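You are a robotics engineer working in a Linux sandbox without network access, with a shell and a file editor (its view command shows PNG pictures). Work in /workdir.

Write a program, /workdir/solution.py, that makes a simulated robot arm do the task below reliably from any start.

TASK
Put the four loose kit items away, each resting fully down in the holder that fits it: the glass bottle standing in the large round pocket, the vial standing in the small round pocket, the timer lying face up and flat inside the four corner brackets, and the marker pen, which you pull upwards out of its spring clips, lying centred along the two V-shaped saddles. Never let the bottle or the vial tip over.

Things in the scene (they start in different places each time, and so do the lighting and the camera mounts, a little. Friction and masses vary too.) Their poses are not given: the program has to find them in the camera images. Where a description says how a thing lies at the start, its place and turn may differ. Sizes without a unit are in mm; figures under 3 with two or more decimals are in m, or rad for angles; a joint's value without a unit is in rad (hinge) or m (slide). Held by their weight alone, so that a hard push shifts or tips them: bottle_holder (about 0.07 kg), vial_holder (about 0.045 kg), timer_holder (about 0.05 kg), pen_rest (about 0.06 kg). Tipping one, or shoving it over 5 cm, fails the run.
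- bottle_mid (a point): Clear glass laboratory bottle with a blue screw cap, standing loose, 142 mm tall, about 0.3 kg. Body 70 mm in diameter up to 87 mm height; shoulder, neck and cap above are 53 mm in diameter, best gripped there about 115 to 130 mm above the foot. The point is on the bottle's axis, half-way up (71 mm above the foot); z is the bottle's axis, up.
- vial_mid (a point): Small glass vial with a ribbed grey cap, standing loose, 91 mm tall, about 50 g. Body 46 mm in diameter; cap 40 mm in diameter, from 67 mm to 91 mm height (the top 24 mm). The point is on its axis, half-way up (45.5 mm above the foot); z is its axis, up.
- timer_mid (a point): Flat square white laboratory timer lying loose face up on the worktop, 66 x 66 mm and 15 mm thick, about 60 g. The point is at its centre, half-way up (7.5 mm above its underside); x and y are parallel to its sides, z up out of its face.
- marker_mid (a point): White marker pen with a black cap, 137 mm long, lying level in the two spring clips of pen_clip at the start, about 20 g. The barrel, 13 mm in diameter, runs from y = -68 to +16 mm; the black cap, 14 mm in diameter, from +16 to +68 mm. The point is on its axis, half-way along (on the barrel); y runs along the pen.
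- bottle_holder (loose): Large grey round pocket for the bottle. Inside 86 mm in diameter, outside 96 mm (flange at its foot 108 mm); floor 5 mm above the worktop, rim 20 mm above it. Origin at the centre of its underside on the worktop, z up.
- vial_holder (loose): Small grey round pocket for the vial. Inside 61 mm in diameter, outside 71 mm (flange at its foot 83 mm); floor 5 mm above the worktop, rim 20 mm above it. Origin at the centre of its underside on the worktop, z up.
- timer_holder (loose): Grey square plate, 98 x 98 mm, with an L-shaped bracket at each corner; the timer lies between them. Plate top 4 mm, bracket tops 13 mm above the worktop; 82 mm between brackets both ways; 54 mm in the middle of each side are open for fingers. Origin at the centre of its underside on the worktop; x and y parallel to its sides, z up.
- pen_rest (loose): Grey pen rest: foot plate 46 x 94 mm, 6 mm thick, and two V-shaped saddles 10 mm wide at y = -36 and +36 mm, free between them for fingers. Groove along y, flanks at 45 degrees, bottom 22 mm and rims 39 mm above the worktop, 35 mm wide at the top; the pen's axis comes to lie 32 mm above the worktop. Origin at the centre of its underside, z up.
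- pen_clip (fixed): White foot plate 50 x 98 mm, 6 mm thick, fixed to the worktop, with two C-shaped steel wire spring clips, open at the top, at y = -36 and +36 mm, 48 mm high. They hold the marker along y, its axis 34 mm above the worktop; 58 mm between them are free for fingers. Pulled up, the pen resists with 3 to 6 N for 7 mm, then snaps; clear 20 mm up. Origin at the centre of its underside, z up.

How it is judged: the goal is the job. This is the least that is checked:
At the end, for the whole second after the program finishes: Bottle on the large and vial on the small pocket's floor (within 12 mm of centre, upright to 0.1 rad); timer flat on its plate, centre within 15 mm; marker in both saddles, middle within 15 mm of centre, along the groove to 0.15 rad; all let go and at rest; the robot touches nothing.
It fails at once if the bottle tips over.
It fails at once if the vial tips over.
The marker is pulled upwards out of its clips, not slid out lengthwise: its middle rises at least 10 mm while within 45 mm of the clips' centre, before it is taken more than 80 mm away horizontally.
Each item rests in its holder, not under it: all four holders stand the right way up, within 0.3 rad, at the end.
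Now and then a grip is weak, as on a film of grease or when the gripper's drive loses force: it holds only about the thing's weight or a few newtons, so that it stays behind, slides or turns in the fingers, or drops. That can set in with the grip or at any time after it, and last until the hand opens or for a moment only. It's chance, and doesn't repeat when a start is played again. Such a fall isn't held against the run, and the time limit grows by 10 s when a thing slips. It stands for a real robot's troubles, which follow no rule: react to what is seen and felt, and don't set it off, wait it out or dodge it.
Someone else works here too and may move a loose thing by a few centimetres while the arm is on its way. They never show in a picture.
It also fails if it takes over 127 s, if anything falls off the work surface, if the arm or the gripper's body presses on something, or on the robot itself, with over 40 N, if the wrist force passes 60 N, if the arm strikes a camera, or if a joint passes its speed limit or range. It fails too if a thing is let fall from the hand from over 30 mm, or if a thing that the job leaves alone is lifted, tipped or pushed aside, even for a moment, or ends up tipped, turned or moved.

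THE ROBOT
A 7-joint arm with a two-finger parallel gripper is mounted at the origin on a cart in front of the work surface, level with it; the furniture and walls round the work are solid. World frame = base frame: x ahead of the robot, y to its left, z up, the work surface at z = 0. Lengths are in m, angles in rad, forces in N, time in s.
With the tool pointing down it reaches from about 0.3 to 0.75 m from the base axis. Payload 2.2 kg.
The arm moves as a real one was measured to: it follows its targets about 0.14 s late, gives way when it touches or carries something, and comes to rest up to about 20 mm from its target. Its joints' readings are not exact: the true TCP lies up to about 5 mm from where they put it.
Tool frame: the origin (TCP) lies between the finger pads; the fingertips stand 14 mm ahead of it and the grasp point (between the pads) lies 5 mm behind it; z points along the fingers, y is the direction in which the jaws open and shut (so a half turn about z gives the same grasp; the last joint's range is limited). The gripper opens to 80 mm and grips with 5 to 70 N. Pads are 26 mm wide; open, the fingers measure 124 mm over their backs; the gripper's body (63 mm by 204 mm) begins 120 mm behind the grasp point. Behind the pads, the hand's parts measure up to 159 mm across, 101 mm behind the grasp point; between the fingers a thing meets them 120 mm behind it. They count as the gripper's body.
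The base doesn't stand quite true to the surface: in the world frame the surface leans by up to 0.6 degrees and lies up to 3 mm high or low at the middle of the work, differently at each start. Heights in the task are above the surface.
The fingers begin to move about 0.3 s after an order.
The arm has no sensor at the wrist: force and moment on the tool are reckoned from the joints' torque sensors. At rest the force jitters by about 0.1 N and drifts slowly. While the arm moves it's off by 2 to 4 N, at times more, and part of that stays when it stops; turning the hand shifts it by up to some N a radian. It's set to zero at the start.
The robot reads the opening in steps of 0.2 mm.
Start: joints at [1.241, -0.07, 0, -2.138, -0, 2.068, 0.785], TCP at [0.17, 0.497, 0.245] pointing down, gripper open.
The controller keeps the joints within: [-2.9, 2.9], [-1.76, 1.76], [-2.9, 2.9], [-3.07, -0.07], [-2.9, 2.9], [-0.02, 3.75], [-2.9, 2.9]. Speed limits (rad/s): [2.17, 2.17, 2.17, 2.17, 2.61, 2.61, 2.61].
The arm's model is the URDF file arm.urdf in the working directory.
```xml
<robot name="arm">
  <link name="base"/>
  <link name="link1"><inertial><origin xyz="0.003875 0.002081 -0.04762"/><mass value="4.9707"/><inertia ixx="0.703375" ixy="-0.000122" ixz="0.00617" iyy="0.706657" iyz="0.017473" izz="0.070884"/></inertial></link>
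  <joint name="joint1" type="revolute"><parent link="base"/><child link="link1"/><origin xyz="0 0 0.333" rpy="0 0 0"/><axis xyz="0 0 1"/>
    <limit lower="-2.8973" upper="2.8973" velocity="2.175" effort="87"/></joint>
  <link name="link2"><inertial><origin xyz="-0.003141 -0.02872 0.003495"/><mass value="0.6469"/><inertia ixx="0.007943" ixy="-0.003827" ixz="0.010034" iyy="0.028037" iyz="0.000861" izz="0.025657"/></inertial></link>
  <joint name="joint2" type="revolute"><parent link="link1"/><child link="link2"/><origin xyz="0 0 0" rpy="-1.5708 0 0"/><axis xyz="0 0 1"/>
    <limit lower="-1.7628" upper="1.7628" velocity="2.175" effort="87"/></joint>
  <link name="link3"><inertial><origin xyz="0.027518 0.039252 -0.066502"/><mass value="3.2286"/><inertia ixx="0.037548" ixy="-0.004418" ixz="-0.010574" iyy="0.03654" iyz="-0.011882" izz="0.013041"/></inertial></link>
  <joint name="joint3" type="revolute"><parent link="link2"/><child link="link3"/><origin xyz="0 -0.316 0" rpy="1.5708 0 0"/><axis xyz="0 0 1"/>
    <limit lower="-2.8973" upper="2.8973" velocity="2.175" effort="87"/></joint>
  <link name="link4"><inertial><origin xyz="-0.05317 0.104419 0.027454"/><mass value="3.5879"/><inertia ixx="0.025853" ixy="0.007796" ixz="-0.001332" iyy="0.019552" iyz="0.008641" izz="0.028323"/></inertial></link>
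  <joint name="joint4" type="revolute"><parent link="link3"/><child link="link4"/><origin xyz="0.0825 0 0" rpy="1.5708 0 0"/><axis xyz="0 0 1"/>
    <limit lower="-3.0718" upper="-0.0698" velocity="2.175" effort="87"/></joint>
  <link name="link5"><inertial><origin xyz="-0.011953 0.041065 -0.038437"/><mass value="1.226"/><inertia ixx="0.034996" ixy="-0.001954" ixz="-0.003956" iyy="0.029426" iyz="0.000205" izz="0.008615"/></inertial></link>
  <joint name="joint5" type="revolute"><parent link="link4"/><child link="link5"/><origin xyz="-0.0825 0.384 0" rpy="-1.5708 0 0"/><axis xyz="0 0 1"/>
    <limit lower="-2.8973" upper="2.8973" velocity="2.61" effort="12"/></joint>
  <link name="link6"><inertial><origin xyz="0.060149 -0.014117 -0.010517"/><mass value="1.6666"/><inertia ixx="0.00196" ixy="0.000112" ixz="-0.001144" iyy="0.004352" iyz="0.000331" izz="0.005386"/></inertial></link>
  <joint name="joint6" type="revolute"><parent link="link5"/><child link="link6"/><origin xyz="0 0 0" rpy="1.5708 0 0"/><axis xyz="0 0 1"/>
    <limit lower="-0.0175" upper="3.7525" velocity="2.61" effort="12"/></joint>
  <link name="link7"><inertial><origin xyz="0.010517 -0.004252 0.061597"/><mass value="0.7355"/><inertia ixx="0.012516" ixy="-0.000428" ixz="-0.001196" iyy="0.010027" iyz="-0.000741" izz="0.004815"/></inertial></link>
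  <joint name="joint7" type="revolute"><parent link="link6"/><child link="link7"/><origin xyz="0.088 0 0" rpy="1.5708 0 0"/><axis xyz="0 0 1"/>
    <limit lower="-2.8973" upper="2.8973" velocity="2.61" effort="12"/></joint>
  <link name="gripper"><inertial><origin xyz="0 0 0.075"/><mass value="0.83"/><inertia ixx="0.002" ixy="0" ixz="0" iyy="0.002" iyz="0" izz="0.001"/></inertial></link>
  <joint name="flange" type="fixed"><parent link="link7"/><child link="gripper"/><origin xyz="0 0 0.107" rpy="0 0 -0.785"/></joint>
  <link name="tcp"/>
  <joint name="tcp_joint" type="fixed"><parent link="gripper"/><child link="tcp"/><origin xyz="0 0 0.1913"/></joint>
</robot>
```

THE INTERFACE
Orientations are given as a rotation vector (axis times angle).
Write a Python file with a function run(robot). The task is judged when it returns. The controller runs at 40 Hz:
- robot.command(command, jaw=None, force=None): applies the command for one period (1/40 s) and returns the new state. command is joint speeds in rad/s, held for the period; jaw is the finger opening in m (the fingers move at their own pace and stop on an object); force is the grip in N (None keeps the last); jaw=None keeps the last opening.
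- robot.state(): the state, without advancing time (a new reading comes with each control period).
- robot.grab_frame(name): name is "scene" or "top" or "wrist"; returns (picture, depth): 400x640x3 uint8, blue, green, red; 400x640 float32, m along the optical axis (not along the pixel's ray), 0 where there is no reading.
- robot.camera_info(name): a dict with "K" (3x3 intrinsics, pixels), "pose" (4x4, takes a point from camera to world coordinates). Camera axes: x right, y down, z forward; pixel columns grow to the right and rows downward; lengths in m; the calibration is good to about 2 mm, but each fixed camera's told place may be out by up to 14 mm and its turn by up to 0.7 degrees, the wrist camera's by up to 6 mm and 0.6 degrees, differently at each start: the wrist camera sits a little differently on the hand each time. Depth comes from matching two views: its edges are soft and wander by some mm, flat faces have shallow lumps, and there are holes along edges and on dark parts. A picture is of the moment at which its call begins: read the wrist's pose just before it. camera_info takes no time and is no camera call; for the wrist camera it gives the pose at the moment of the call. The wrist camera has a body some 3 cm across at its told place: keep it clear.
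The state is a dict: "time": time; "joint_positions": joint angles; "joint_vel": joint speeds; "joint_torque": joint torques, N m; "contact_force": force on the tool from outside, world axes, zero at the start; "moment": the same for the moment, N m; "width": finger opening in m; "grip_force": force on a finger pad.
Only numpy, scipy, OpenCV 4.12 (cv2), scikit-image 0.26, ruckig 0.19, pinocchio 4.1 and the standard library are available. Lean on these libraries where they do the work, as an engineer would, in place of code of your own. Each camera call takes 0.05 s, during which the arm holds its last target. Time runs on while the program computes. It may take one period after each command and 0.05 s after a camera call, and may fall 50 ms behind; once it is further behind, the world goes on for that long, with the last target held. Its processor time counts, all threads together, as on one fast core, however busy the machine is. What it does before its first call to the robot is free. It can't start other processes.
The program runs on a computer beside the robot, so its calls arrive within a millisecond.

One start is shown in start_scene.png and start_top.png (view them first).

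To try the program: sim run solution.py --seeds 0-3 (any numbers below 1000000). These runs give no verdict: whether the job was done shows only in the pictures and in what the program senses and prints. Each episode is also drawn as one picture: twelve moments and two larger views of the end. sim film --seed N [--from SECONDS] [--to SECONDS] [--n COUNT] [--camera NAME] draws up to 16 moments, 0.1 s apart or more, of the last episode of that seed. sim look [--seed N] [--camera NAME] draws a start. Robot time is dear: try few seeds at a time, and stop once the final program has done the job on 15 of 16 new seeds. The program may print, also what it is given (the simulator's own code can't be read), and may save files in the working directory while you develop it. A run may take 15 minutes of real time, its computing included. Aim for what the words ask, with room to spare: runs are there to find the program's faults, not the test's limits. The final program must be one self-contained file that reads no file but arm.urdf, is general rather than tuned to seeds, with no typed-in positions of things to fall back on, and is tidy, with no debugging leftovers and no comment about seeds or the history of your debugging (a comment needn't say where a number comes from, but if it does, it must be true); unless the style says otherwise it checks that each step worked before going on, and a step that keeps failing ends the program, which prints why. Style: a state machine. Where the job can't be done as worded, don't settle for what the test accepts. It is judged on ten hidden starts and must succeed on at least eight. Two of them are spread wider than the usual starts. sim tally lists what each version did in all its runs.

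View /workdir/start_scene.png

View /workdir/start_top.png

```bash
cd /workdir; ls -la; sim --help; nproc; python --version
```

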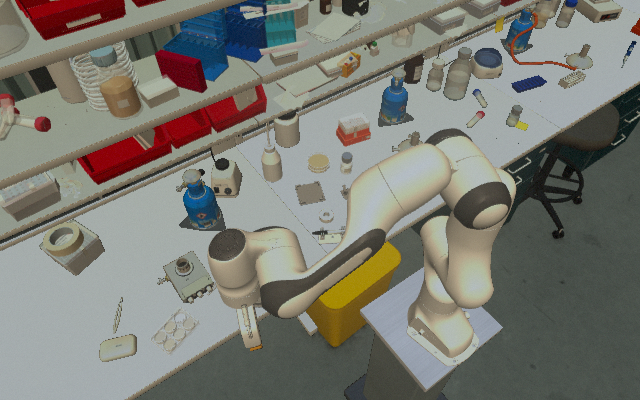

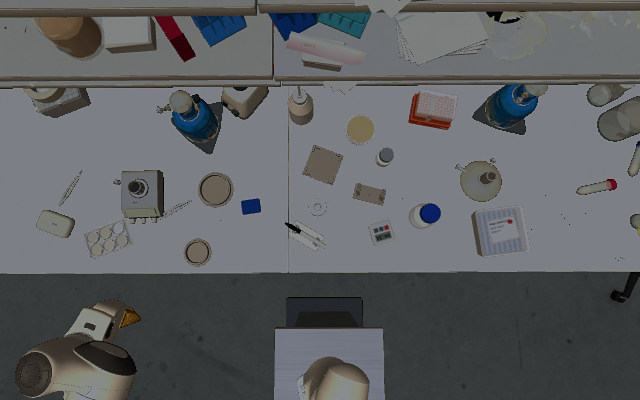

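```text
total 724
drwxr-xr-x  3 agent agent   4096 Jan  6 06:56 .
drwxr-xr-x 23 root  root    4096 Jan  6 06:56 ..
-rw-r--r--  1 agent agent   3568 Jan  1  1970 arm.urdf
drwxr-xr-x  2 agent agent   4096 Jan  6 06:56 pics
-rw-r--r--  1 agent agent 434521 Jan  1  1970 start_scene.png
-rw-r--r--  1 agent agent 283518 Jan  1  1970 start_top.png
usage: sim [-h] {run,look,film,tally} ...

positional arguments:
  {run,look,film,tally}

options:
  -h, --help            show this help message and exit
4
Python 3.13.15
```

```bash
cd /workdir; sim run --help; sim look --help; sim film --help; sim tally --help; ls pics; for s in 1 2 3; do sim look --seed $s --camera top; done; sim look --seed 1 --camera wrist
```

```text
usage: sim run [-h] [--seeds SEEDS] [--film] program

positional arguments:
  program

options:
  -h, --help     show this help message and exit
  --seeds SEEDS
  --film
usage: sim look [-h] [--seed SEED] [--camera CAMERA]

options:
  -h, --help       show this help message and exit
  --seed SEED
  --camera CAMERA
usage: sim film [-h] [--seed SEED] [--from START] [--to STOP] [--n N]
                [--camera CAMERA]

options:
  -h, --help       show this help message and exit
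  --seed SEED
  --from START
  --to STOP
  --n N
  --camera CAMERA
usage: sim tally [-h] [program]

positional arguments:
  program

options:
  -h, --help  show this help message and exit
picture: /workdir/pics/look_1.png
picture: /workdir/pics/look_2.png
picture: /workdir/pics/look_3.png
picture: /workdir/pics/look_4.png
```

View /workdir/pics/look_1.png

View /workdir/pics/look_2.png

View /workdir/pics/look_3.png

View /workdir/pics/look_4.png

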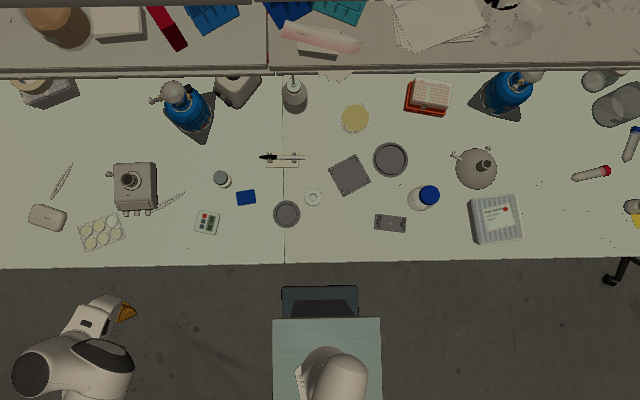

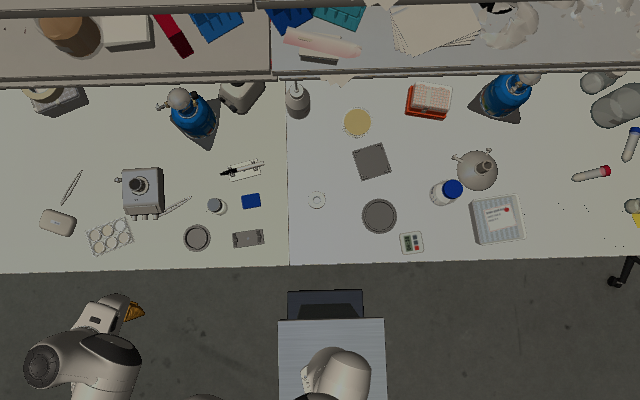

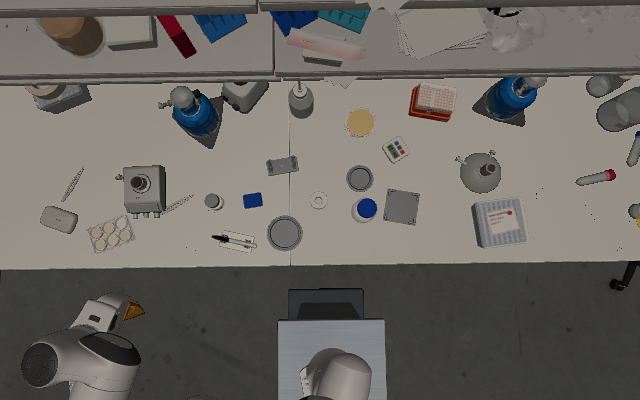

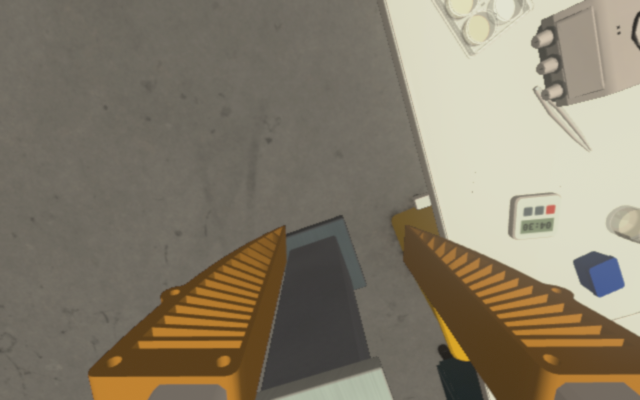

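```bash
cd /workdir; mkdir -p dev data; cat > dev/grab.py <<'E'
import numpy as np, pickle, glob
def run(robot):
    d={'state':robot.state()}
    for c in ['top','scene','wrist']:
        d[c]=(robot.camera_info(c),)+tuple(robot.grab_frame(c))
        print(c,d[c][0])
    d['top2']=(robot.camera_info('top'),)+tuple(robot.grab_frame('top'))
    print(d['state'])
    n=len(glob.glob('/workdir/data/start_*.pkl'))
    pickle.dump(d,open(f'/workdir/data/start_{n}.pkl','wb'))
E
time sim run dev/grab.py --seeds 0-1; ls data pics
```

```text
seed 0: ran (1.5 s)
  peaks (forces smoothed over 0.04 s; joint_speed as a share of its limit): {'wrist_N': 0.02, 'joint_speed': 0.0}
  printed:
    top {'K': array([[458.04550154,   0.        , 312.58468398],
           [  0.        , 458.04550154, 197.47084071],
           [  0.        ,   0.        ,   1.        ]]), 'pose': array([[-0.00303951, -0.99255722,  0.12174126,  0.37080715],
           [-0.99998636,  0.00353396,  0.00384577,  0.05122622],
           [-0.00424738, -0.12172791, -0.99255442,  1.38231914],
           [ 0.        ,  0.        ,  0.        ,  1.        ]])}
    scene {'K': array([[445.16937983,   0.        , 318.4928502 ],
           [  0.        , 445.16937983, 207.4261883 ],
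           [  0.        ,   0.        ,   1.        ]]), 'pose': array([[-0.59573624, -0.61348904,  0.51839129, -0.30956581],
           [-0.80279727,  0.47474762, -0.36073708,  0.5790598 ],
           [-0.02479679, -0.63106726, -0.77533169,  1.25936897],
           [ 0.        ,  0.        ,  0.        ,  1.        ]])}
    wrist {'K': array([[288.45614156,   0.        , 316.35253653],
           [  0.        , 288.45614156, 202.48148276],
           [  0.        ,   0.        ,   1.        ]]), 'pose': array([[ 9.45839788e-01, -3.14881069e-01, -7.89747223e-02,
             1.71447382e-01],
           [-3.24633767e-01, -9.17341762e-01, -2.30427883e-01,
             5.72430537e-01],
           [ 1.10567220e-04,  2.43585722e-01, -9.69879366e-01,
             4.16949086e-01],
           [ 0.00000000e+00,  0.00000000e+00,  0.00000000e+00,
             1.00000000e+00]])}
    {'time': 0.0, 'joint_positions': array([ 1.24099861e+00, -7.03053917e-02,  2.59660267e-06, -2.13921515e+00,
           -1.25311372e-07,  2.06779467e+00,  7.85002769e-01]), 'joint_vel': array([-0.003715  , -0.00190189, -0.00292252, -0.00017842,  0.00190111,
            0.0061213 ,  0.0007527 ]), 'joint_torque': array([ -0.06497788, -28.0116789 ,  -0.11936772,  22.78753623,
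             0.55366747,   2.43435892,  -0.06179014]), 'contact_force': array([0., 0., 0.]), 'moment': array([-0.00165816, -0.00107256, -0.00249413]), 'grip_force': 0.0, 'width': 0.080472}
seed 1: ran (1.5 s)
  peaks (forces smoothed over 0.04 s; joint_speed as a share of its limit): {'wrist_N': 0.02, 'joint_speed': 0.0}
  printed:
    top {'K': array([[458.04550154,   0.        , 312.58468398],
           [  0.        , 458.04550154, 197.47084071],
           [  0.        ,   0.        ,   1.        ]]), 'pose': array([[-1.89405308e-02, -9.95768633e-01,  8.99226646e-02,
             3.71786108e-01],
           [-9.99820595e-01,  1.88471752e-02, -1.88725334e-03,
             5.19988543e-02],
           [ 1.84479461e-04, -8.99422776e-02, -9.95946963e-01,
             1.36982026e+00],
           [ 0.00000000e+00,  0.00000000e+00,  0.00000000e+00,
             1.00000000e+00]])}
    scene {'K': array([[445.16937983,   0.        , 318.4928502 ],
           [  0.        , 445.16937983, 207.4261883 ],
           [  0.        ,   0.        ,   1.        ]]), 'pose': array([[-0.55577099, -0.63937498,  0.53133628, -0.27978847],
           [-0.83133024,  0.4296966 , -0.35249235,  0.60746732],
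           [-0.00293861, -0.63762094, -0.77034466,  1.25474012],
           [ 0.        ,  0.        ,  0.        ,  1.        ]])}
    wrist {'K': array([[288.45614156,   0.        , 316.35253653],
           [  0.        , 288.45614156, 202.48148276],
           [  0.        ,   0.        ,   1.        ]]), 'pose': array([[ 9.45839864e-01, -3.14880640e-01, -7.89755249e-02,
             1.71453020e-01],
           [-3.24633545e-01, -9.17341110e-01, -2.30430790e-01,
             5.72426916e-01],
           [ 1.10698805e-04,  2.43588732e-01, -9.69878610e-01,
             4.16950166e-01],
           [ 0.00000000e+00,  0.00000000e+00,  0.00000000e+00,
             1.00000000e+00]])}
    {'time': 0.0, 'joint_positions': array([ 1.24100042e+00, -7.03059712e-02,  4.08171219e-07, -2.13921779e+00,
            1.85889222e-07,  2.06779491e+00,  7.84999210e-01]), 'joint_vel': array([-0.00315262, -0.00046559,  0.00399531,  0.0029223 ,  0.00225461,
            0.00305621,  0.00169706]), 'joint_torque': array([ -0.23049774, -27.77650029,  -0.28931545,  22.8570705 ,
             0.56127019,   2.45717762,  -0.06178823]), 'contact_force': array([0., 0., 0.]), 'moment': array([ 0.00246123, -0.00563119,  0.00166604]), 'grip_force': 0.0, 'width': 0.080472}
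2 run
data:
start_0.pkl
start_1.pkl

pics:
look_1.png
look_2.png
look_3.png
look_4.png

real	0m3.845s
user	0m0.027s
sys	0m0.000s
```

```bash
cd /workdir; cat > dev/v1.py <<'E'
import numpy as np,pickle,cv2
import pinocchio as pin
def cloud(info,d):
    K=info['K'];v,u=np.mgrid[:400,:640]
    P=np.stack([(u-K[0,2])/K[0,0]*d,(v-K[1,2])/K[1,1]*d,d],-1)
    return P@info['pose'][:3,:3].T+info['pose'][:3,3]
out=[]
for n in (0,1):
    D=pickle.load(open(f'data/start_{n}.pkl','rb'))
    info,im,d=D['top'];P=cloud(info,d)
    z=P[...,2];c=cv2.applyColorMap(np.clip((z+0.02)/0.08*255,0,255).astype(np.uint8),cv2.COLORMAP_TURBO);c[d==0]=0
    out.append(np.hstack([cv2.resize(a[70:280,150:500],None,fx=2.5,fy=2.5,interpolation=cv2.INTER_CUBIC) for a in (im,c)]))
    for uv in [(200,260),(450,260),(200,130),(450,130),(320,90),(320,270)]: print(uv,P[uv[1],uv[0]])
    print(np.nanstd((D['top2'][2]-d)[(d>0)&(D['top2'][2]>0)&(abs(z)<.02)]))
cv2.imwrite('pics/a.png',np.vstack(out))
info,im,d=D['wrist'];P=cloud(info,d);z=P[...,2]
c=cv2.applyColorMap(np.clip((z+0.02)/0.08*255,0,255).astype(np.uint8),cv2.COLORMAP_TURBO);c[d==0]=0
c2=cv2.applyColorMap(np.clip(d/0.5*255,0,255).astype(np.uint8),cv2.COLORMAP_TURBO);c2[d==0]=0
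cv2.imwrite('pics/b.png',np.hstack([im,c,c2]))
m=pin.buildModelFromUrdf('arm.urdf');dd=m.createData();pin.framesForwardKinematics(m,dd,D['state']['joint_positions']);T=dd.oMf[m.getFrameId('tcp')].homogeneous
print(T,np.linalg.inv(T)@info['pose'], d[d>0].min())
E
python dev/v1.py
```

View /workdir/pics/a.png

View /workdir/pics/b.png

```text
(200, 260) [ 0.31544268  0.38773235 -0.00380739]
(450, 260) [0.37178611 0.05199885 1.36982026]
(200, 130) [0.70474656 0.3847242  0.01352588]
(450, 130) [ 0.69611696 -0.3758377  -0.010325  ]
(320, 90) [ 0.82980663  0.02012471 -0.01144439]
(320, 270) [ 0.21921448  0.01817285 -0.894775  ]
0.0049020625
(200, 260) [0.35306395 0.39237773 0.00727361]
(450, 260) [ 0.35086408 -0.35079005  0.00844309]
(200, 130) [0.72336748 0.37809758 0.10485832]
(450, 130) [ 0.74753231 -0.36731375  0.00554923]
(320, 90) [ 8.79437623e-01  3.23309490e-02 -6.08387490e-04]
(320, 270) [0.37080715 0.05122622 1.38231914]
0.005426497
[[ 3.23851076e-01  9.46107999e-01 -3.67775160e-04  1.69861525e-01]
 [ 9.46107413e-01 -3.23851285e-01 -1.05271265e-03  4.96253912e-01]
 [-1.11508431e-03 -7.03268251e-06 -9.99999378e-01  2.44628557e-01]
 [ 0.00000000e+00  0.00000000e+00  0.00000000e+00  1.00000000e+00]] [[-8.27303325e-04 -9.70150033e-01 -2.42504080e-01  7.23926990e-02]
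 [ 9.99999651e-01 -8.30903396e-04 -8.74297795e-05 -2.31707171e-02]
 [-1.16677460e-04 -2.42504067e-01  9.70150382e-01 -1.72401197e-01]
 [ 0.00000000e+00  0.00000000e+00  0.00000000e+00  1.00000000e+00]] 0.06967023
```

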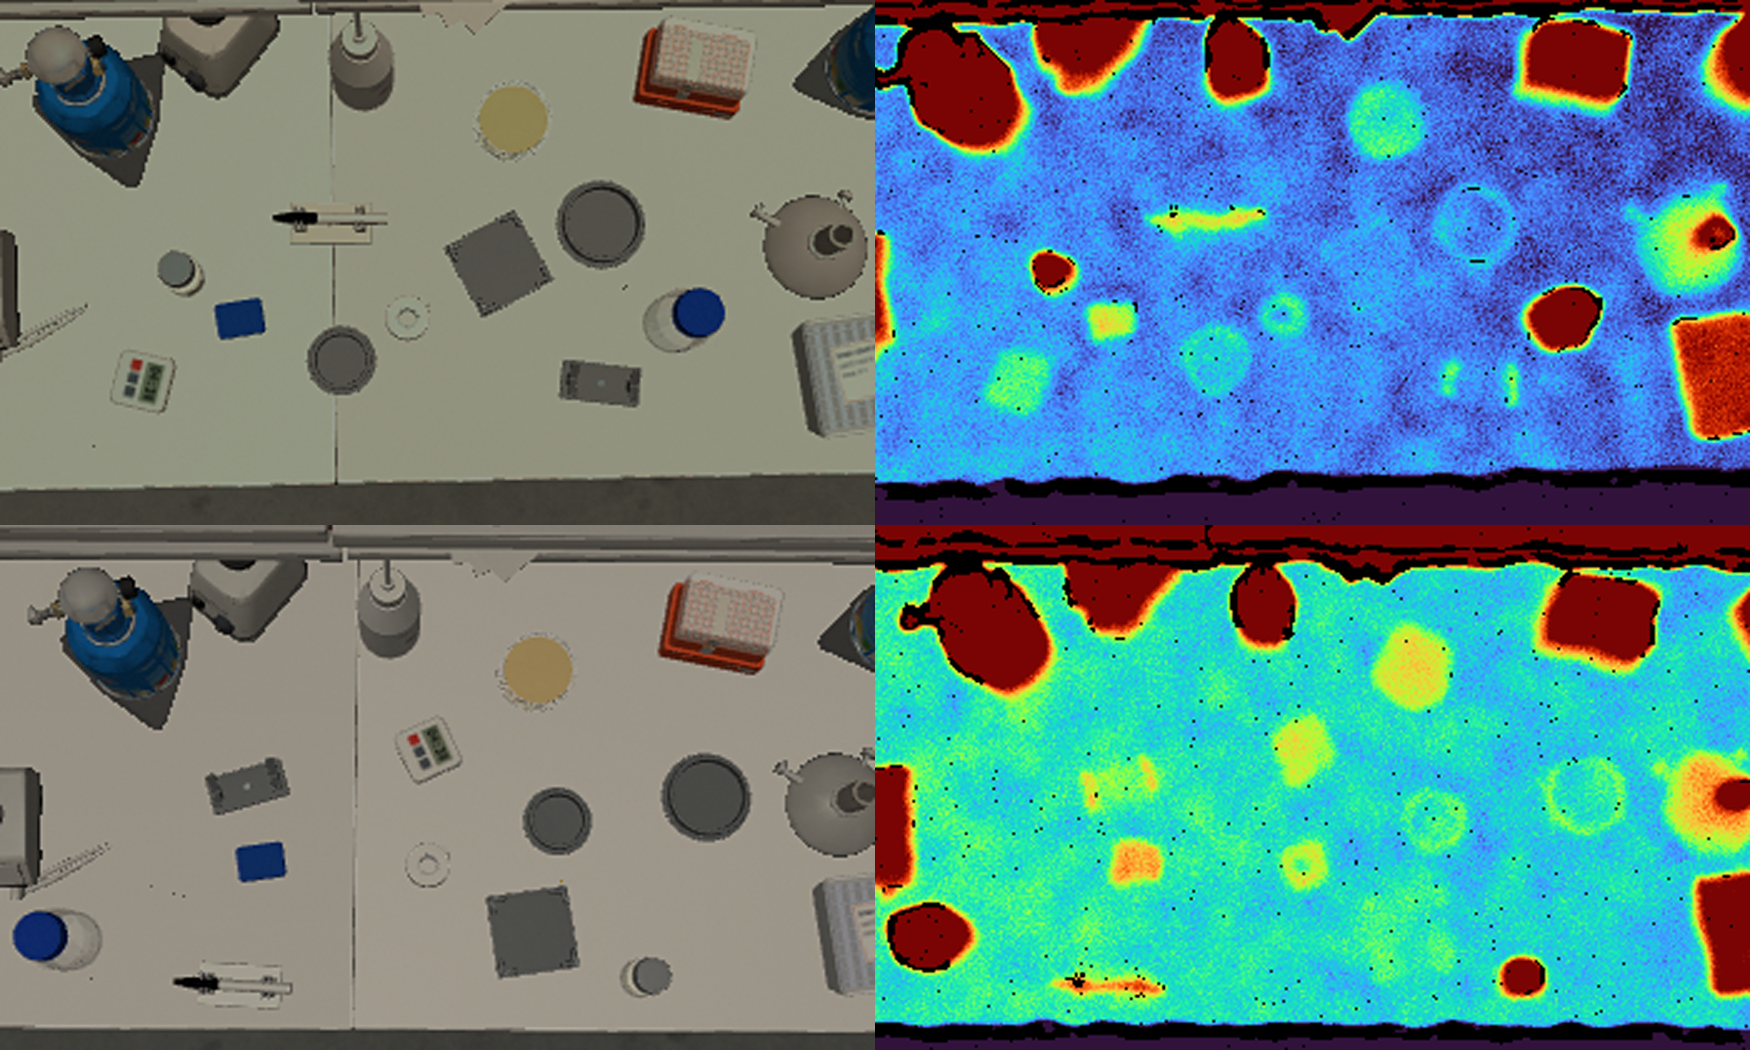

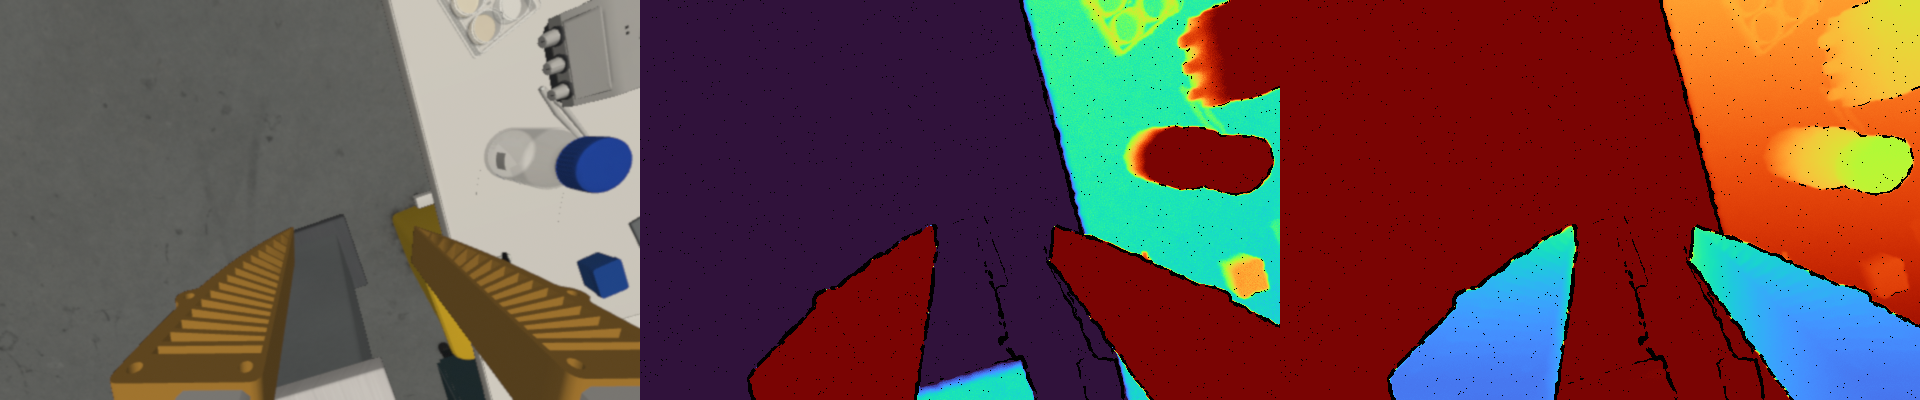

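```bash
cd /workdir; cat > dev/v2.py <<'E'
import numpy as np,pickle,cv2
def cloud(info,d):
    K=info['K'];v,u=np.mgrid[:400,:640]
    P=np.stack([(u-K[0,2])/K[0,0]*d,(v-K[1,2])/K[1,1]*d,d],-1)
    return P@info['pose'][:3,:3].T+info['pose'][:3,3]
D=pickle.load(open(f'data/start_0.pkl','rb'))
P=np.vstack([cloud(D[c][0],D[c][2])[D[c][2]>0] for c in ('top','scene')])
H=np.full((120,160),-1.)
i=((1.2-P[:,0])/.01).astype(int);j=((0.8-P[:,1])/.01).astype(int);ok=(i>=0)&(i<120)&(j>=0)&(j<160)
np.maximum.at(H,(i[ok],j[ok]),P[ok,2])
np.set_printoptions(linewidth=250)
B=H.reshape(24,5,32,5).max((1,3))
print('    ',np.round(80-2.5-5*np.arange(32)).astype(int))
for k in range(24): print('%.2f'%(1.2-.025-.05*k),np.round(np.maximum(B[k],-.09)*100).astype(int))
E
python dev/v2.py
```

```text
     [ 78  72  68  62  58  52  48  42  38  32  28  22  18  12   8   2  -2  -8 -12 -18 -22 -28 -32 -38 -42 -48 -52 -58 -62 -68 -72 -78]
1.18 [-9 -8 -9 -9 -9 -8 -9 -9 50 -8 -9 45 -9 -9 -9 -8 -9 -9 -9 -9 -9 -9 -9 -9 -8 -9 -9 -9 -9 -9 -9 -9]
1.12 [-9 52 53 51 -1 -3 -9 -9 52 -3 -9 53 -9 -9 -9 50 -9 -9 -9 -9 -9 -9 -2 -1 -9 -4 -9 -9 -9 -9 -9 -6]
1.07 [ 1 57 56 55  1  2  0 51 56 48 56 56 -9 -9 55 53  2  1 -9 -9  1  2  1  0 -1 -1 -1 -1 -1  0  0  1]
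1.02 [ 3 51 57 55  0  0  0 54 59 51 55 58  7  7 57  2  6  2 -9  2 51 51  5 -1 -1 -1 -1 -1  0  3  2  5]
0.98 [57 60 62 62 -1 61  0 58 61 53 58 61 11 60 61 10 12 -9  1  3 52 53 53 -1 -1  0 -1  1  1  8 12 11]
0.93 [58 58 65 79 78 77 63 64 52 59 63 64 63 64 65 59 62 32 33 57 56 56 54 32 33 51 33 33 13 31 32 33]
0.88 [58 58 66 81 79 78 63 63 60 65 59 66 66 66 65 65 63 62 62 59 53 57 56 54 52 51 51 36 36 31 37 37]
0.82 [57 57 70 83 81 81 70 77 77 61 60 59 70 61 60 66 63 64 62 53 52 54 57 56 56 56 56 55 51 30 42 41]
0.78 [52 72 84 85 82 82 81 80 77 77 77 73 73 67 65 67 67 55 52 52 52 54 57 55 58 55 59 56 52 51 43 47]
0.73 [52 76 83 82 83 83 82 81 77 77 77 76 76 75 71 70 56 76 52 52 52 53 54 53 52 52 51 51 52 51 51 50]
0.68 [ 1  0  1  1  2  2  1  3  2  2  0  0  2  1  1  0  0 77  1  0  1  0  0  0  0  1  1  0 -1 -1 -1 -1]
0.62 [1 1 1 6 6 7 3 0 0 5 5 2 3 3 3 0 0 1 1 0 3 3 2 3 4 7 2 2 1 1 0 0]
0.57 [ 1  1  3  8 10 10  4  0  2 11 10  3  3  1  0  0  0  1  2  8  7  0  8  5  9  7  2  5 -1  2  3  2]
0.53 [ 1  1  1  8 10 10 11  0  1 15 10  3  3  1  1  2  3  3 16 13  9 16 13 13 11 16 10  0  0 -1  4  2]
0.47 [ 3  1  1  7  7  8  1  0  2 16 16 12 10  1  2  1  3  0 21  0 13 22 20 23  6  6 18  3  0  2  2  0]
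0.43 [ 3  2  2  2  2  3 29  1  2 29  0 17  3  1  1  2  0 25  2  2 29 28  0  0  6  6  6  5  9  6  1  0]
0.38 [ 1  2  2  2  1 30  0  0  2 34  1 20  3  3  4  0 36  0 36 35 34  0 32  1  6  6 18 15  0  2  1  0]
0.32 [ 1  1  1  1  1 45  1 42 42  1 32  0  1  0  0  0  0 43 43  2 40  2 37  1 28 23  1  0  0  1 -1  0]
0.28 [-9 -9 -2 -9 -9 53 44 51 48 -9 35 -9 -9 -9 -9 -9 50 50 47 -6 -9 -9 34 29 -9 -9 -9 -9 -9 -9 -9 -9]
0.22 [-9 -9 16 30 42 61 61 56 54 -9 -9 -9 56 -9 -9 -9 55 52 -9 -9 -9 42 -9 -9 -9 -9 -9 -9 -9 -9 -9 -9]
0.18 [-4 14 34 44 58 62 63 60 58 -9 -9 63 62 -1 23 60 -1 -1 -1 -9 45 -9 -9 -9 -9 -9 -9 -9 -1 -9 -9 -9]
0.12 [10 26 -9 -9 57 62 62 60 58 50 69 71 71 70 70 70 67 35 54 -9 -9 -9 -9 -9 16 12  9  4 -9 -9 -9 -9]
0.07 [-9 -9 -9 39 12 48 59 60 61 66 69 72 74 74 71 70 68 36  0 -9 -9 -9 31 19 16 -9 -9 -9 -9 -9 -9 -9]
0.02 [-9 20 27 -9  0 17 58 60 62 65 68 72 74 74 71 70 66 61  2 -9 35 36 -9 -9 -9 -9 -9 -9 -9 -9 -9 -9]
```

```bash
cd /workdir; cat >> dev/v2.py <<'E'
ims=[]
for n in (0,1):
  D=pickle.load(open(f'data/start_{n}.pkl','rb'))
  im=np.full((500,600,3),255,np.uint8)
  for c,col in (('top',(255,0,0)),('scene',(0,0,255))):
    P=cloud(D[c][0],D[c][2])[D[c][2]>0]; P=P[abs(P[:,1])<.45]
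    i=((0.9-P[:,2])*500).astype(int);j=(P[:,0]*500).astype(int);ok=(i>=0)&(i<500)&(j>=0)&(j<600)
    im[i[ok],j[ok]]=col
  for k in range(0,600,50): cv2.line(im,(k,0),(k,500),(0,200,0));cv2.line(im,(0,k),(600,k),(0,200,0));cv2.putText(im,'%.1f'%(k/500),(k,495),0,.4,0);cv2.putText(im,'%.1f'%(.9-k/500),(0,k),0,.4,0)
  ims.append(im)
cv2.imwrite('pics/a.png',np.hstack(ims))
E
python dev/v2.py >/dev/null; for s in 4 5 6 7 8 9 10 11 12; do sim look --seed $s --camera top; done; python -c "
import cv2,numpy as np
I=[cv2.resize(cv2.imread(f'pics/look_{i}.png')[70:280,150:500],None,fx=1.6,fy=1.6) for i in range(5,14)]
cv2.imwrite('pics/b.png',np.vstack([np.hstack(I[k:k+3]) for k in (0,3,6)]))"
```

View /workdir/pics/a.png

View /workdir/pics/b.png

```text
picture: /workdir/pics/look_5.png
picture: /workdir/pics/look_6.png
picture: /workdir/pics/look_7.png
picture: /workdir/pics/look_8.png
picture: /workdir/pics/look_9.png
picture: /workdir/pics/look_10.png
picture: /workdir/pics/look_11.png
picture: /workdir/pics/look_12.png
picture: /workdir/pics/look_13.png
```

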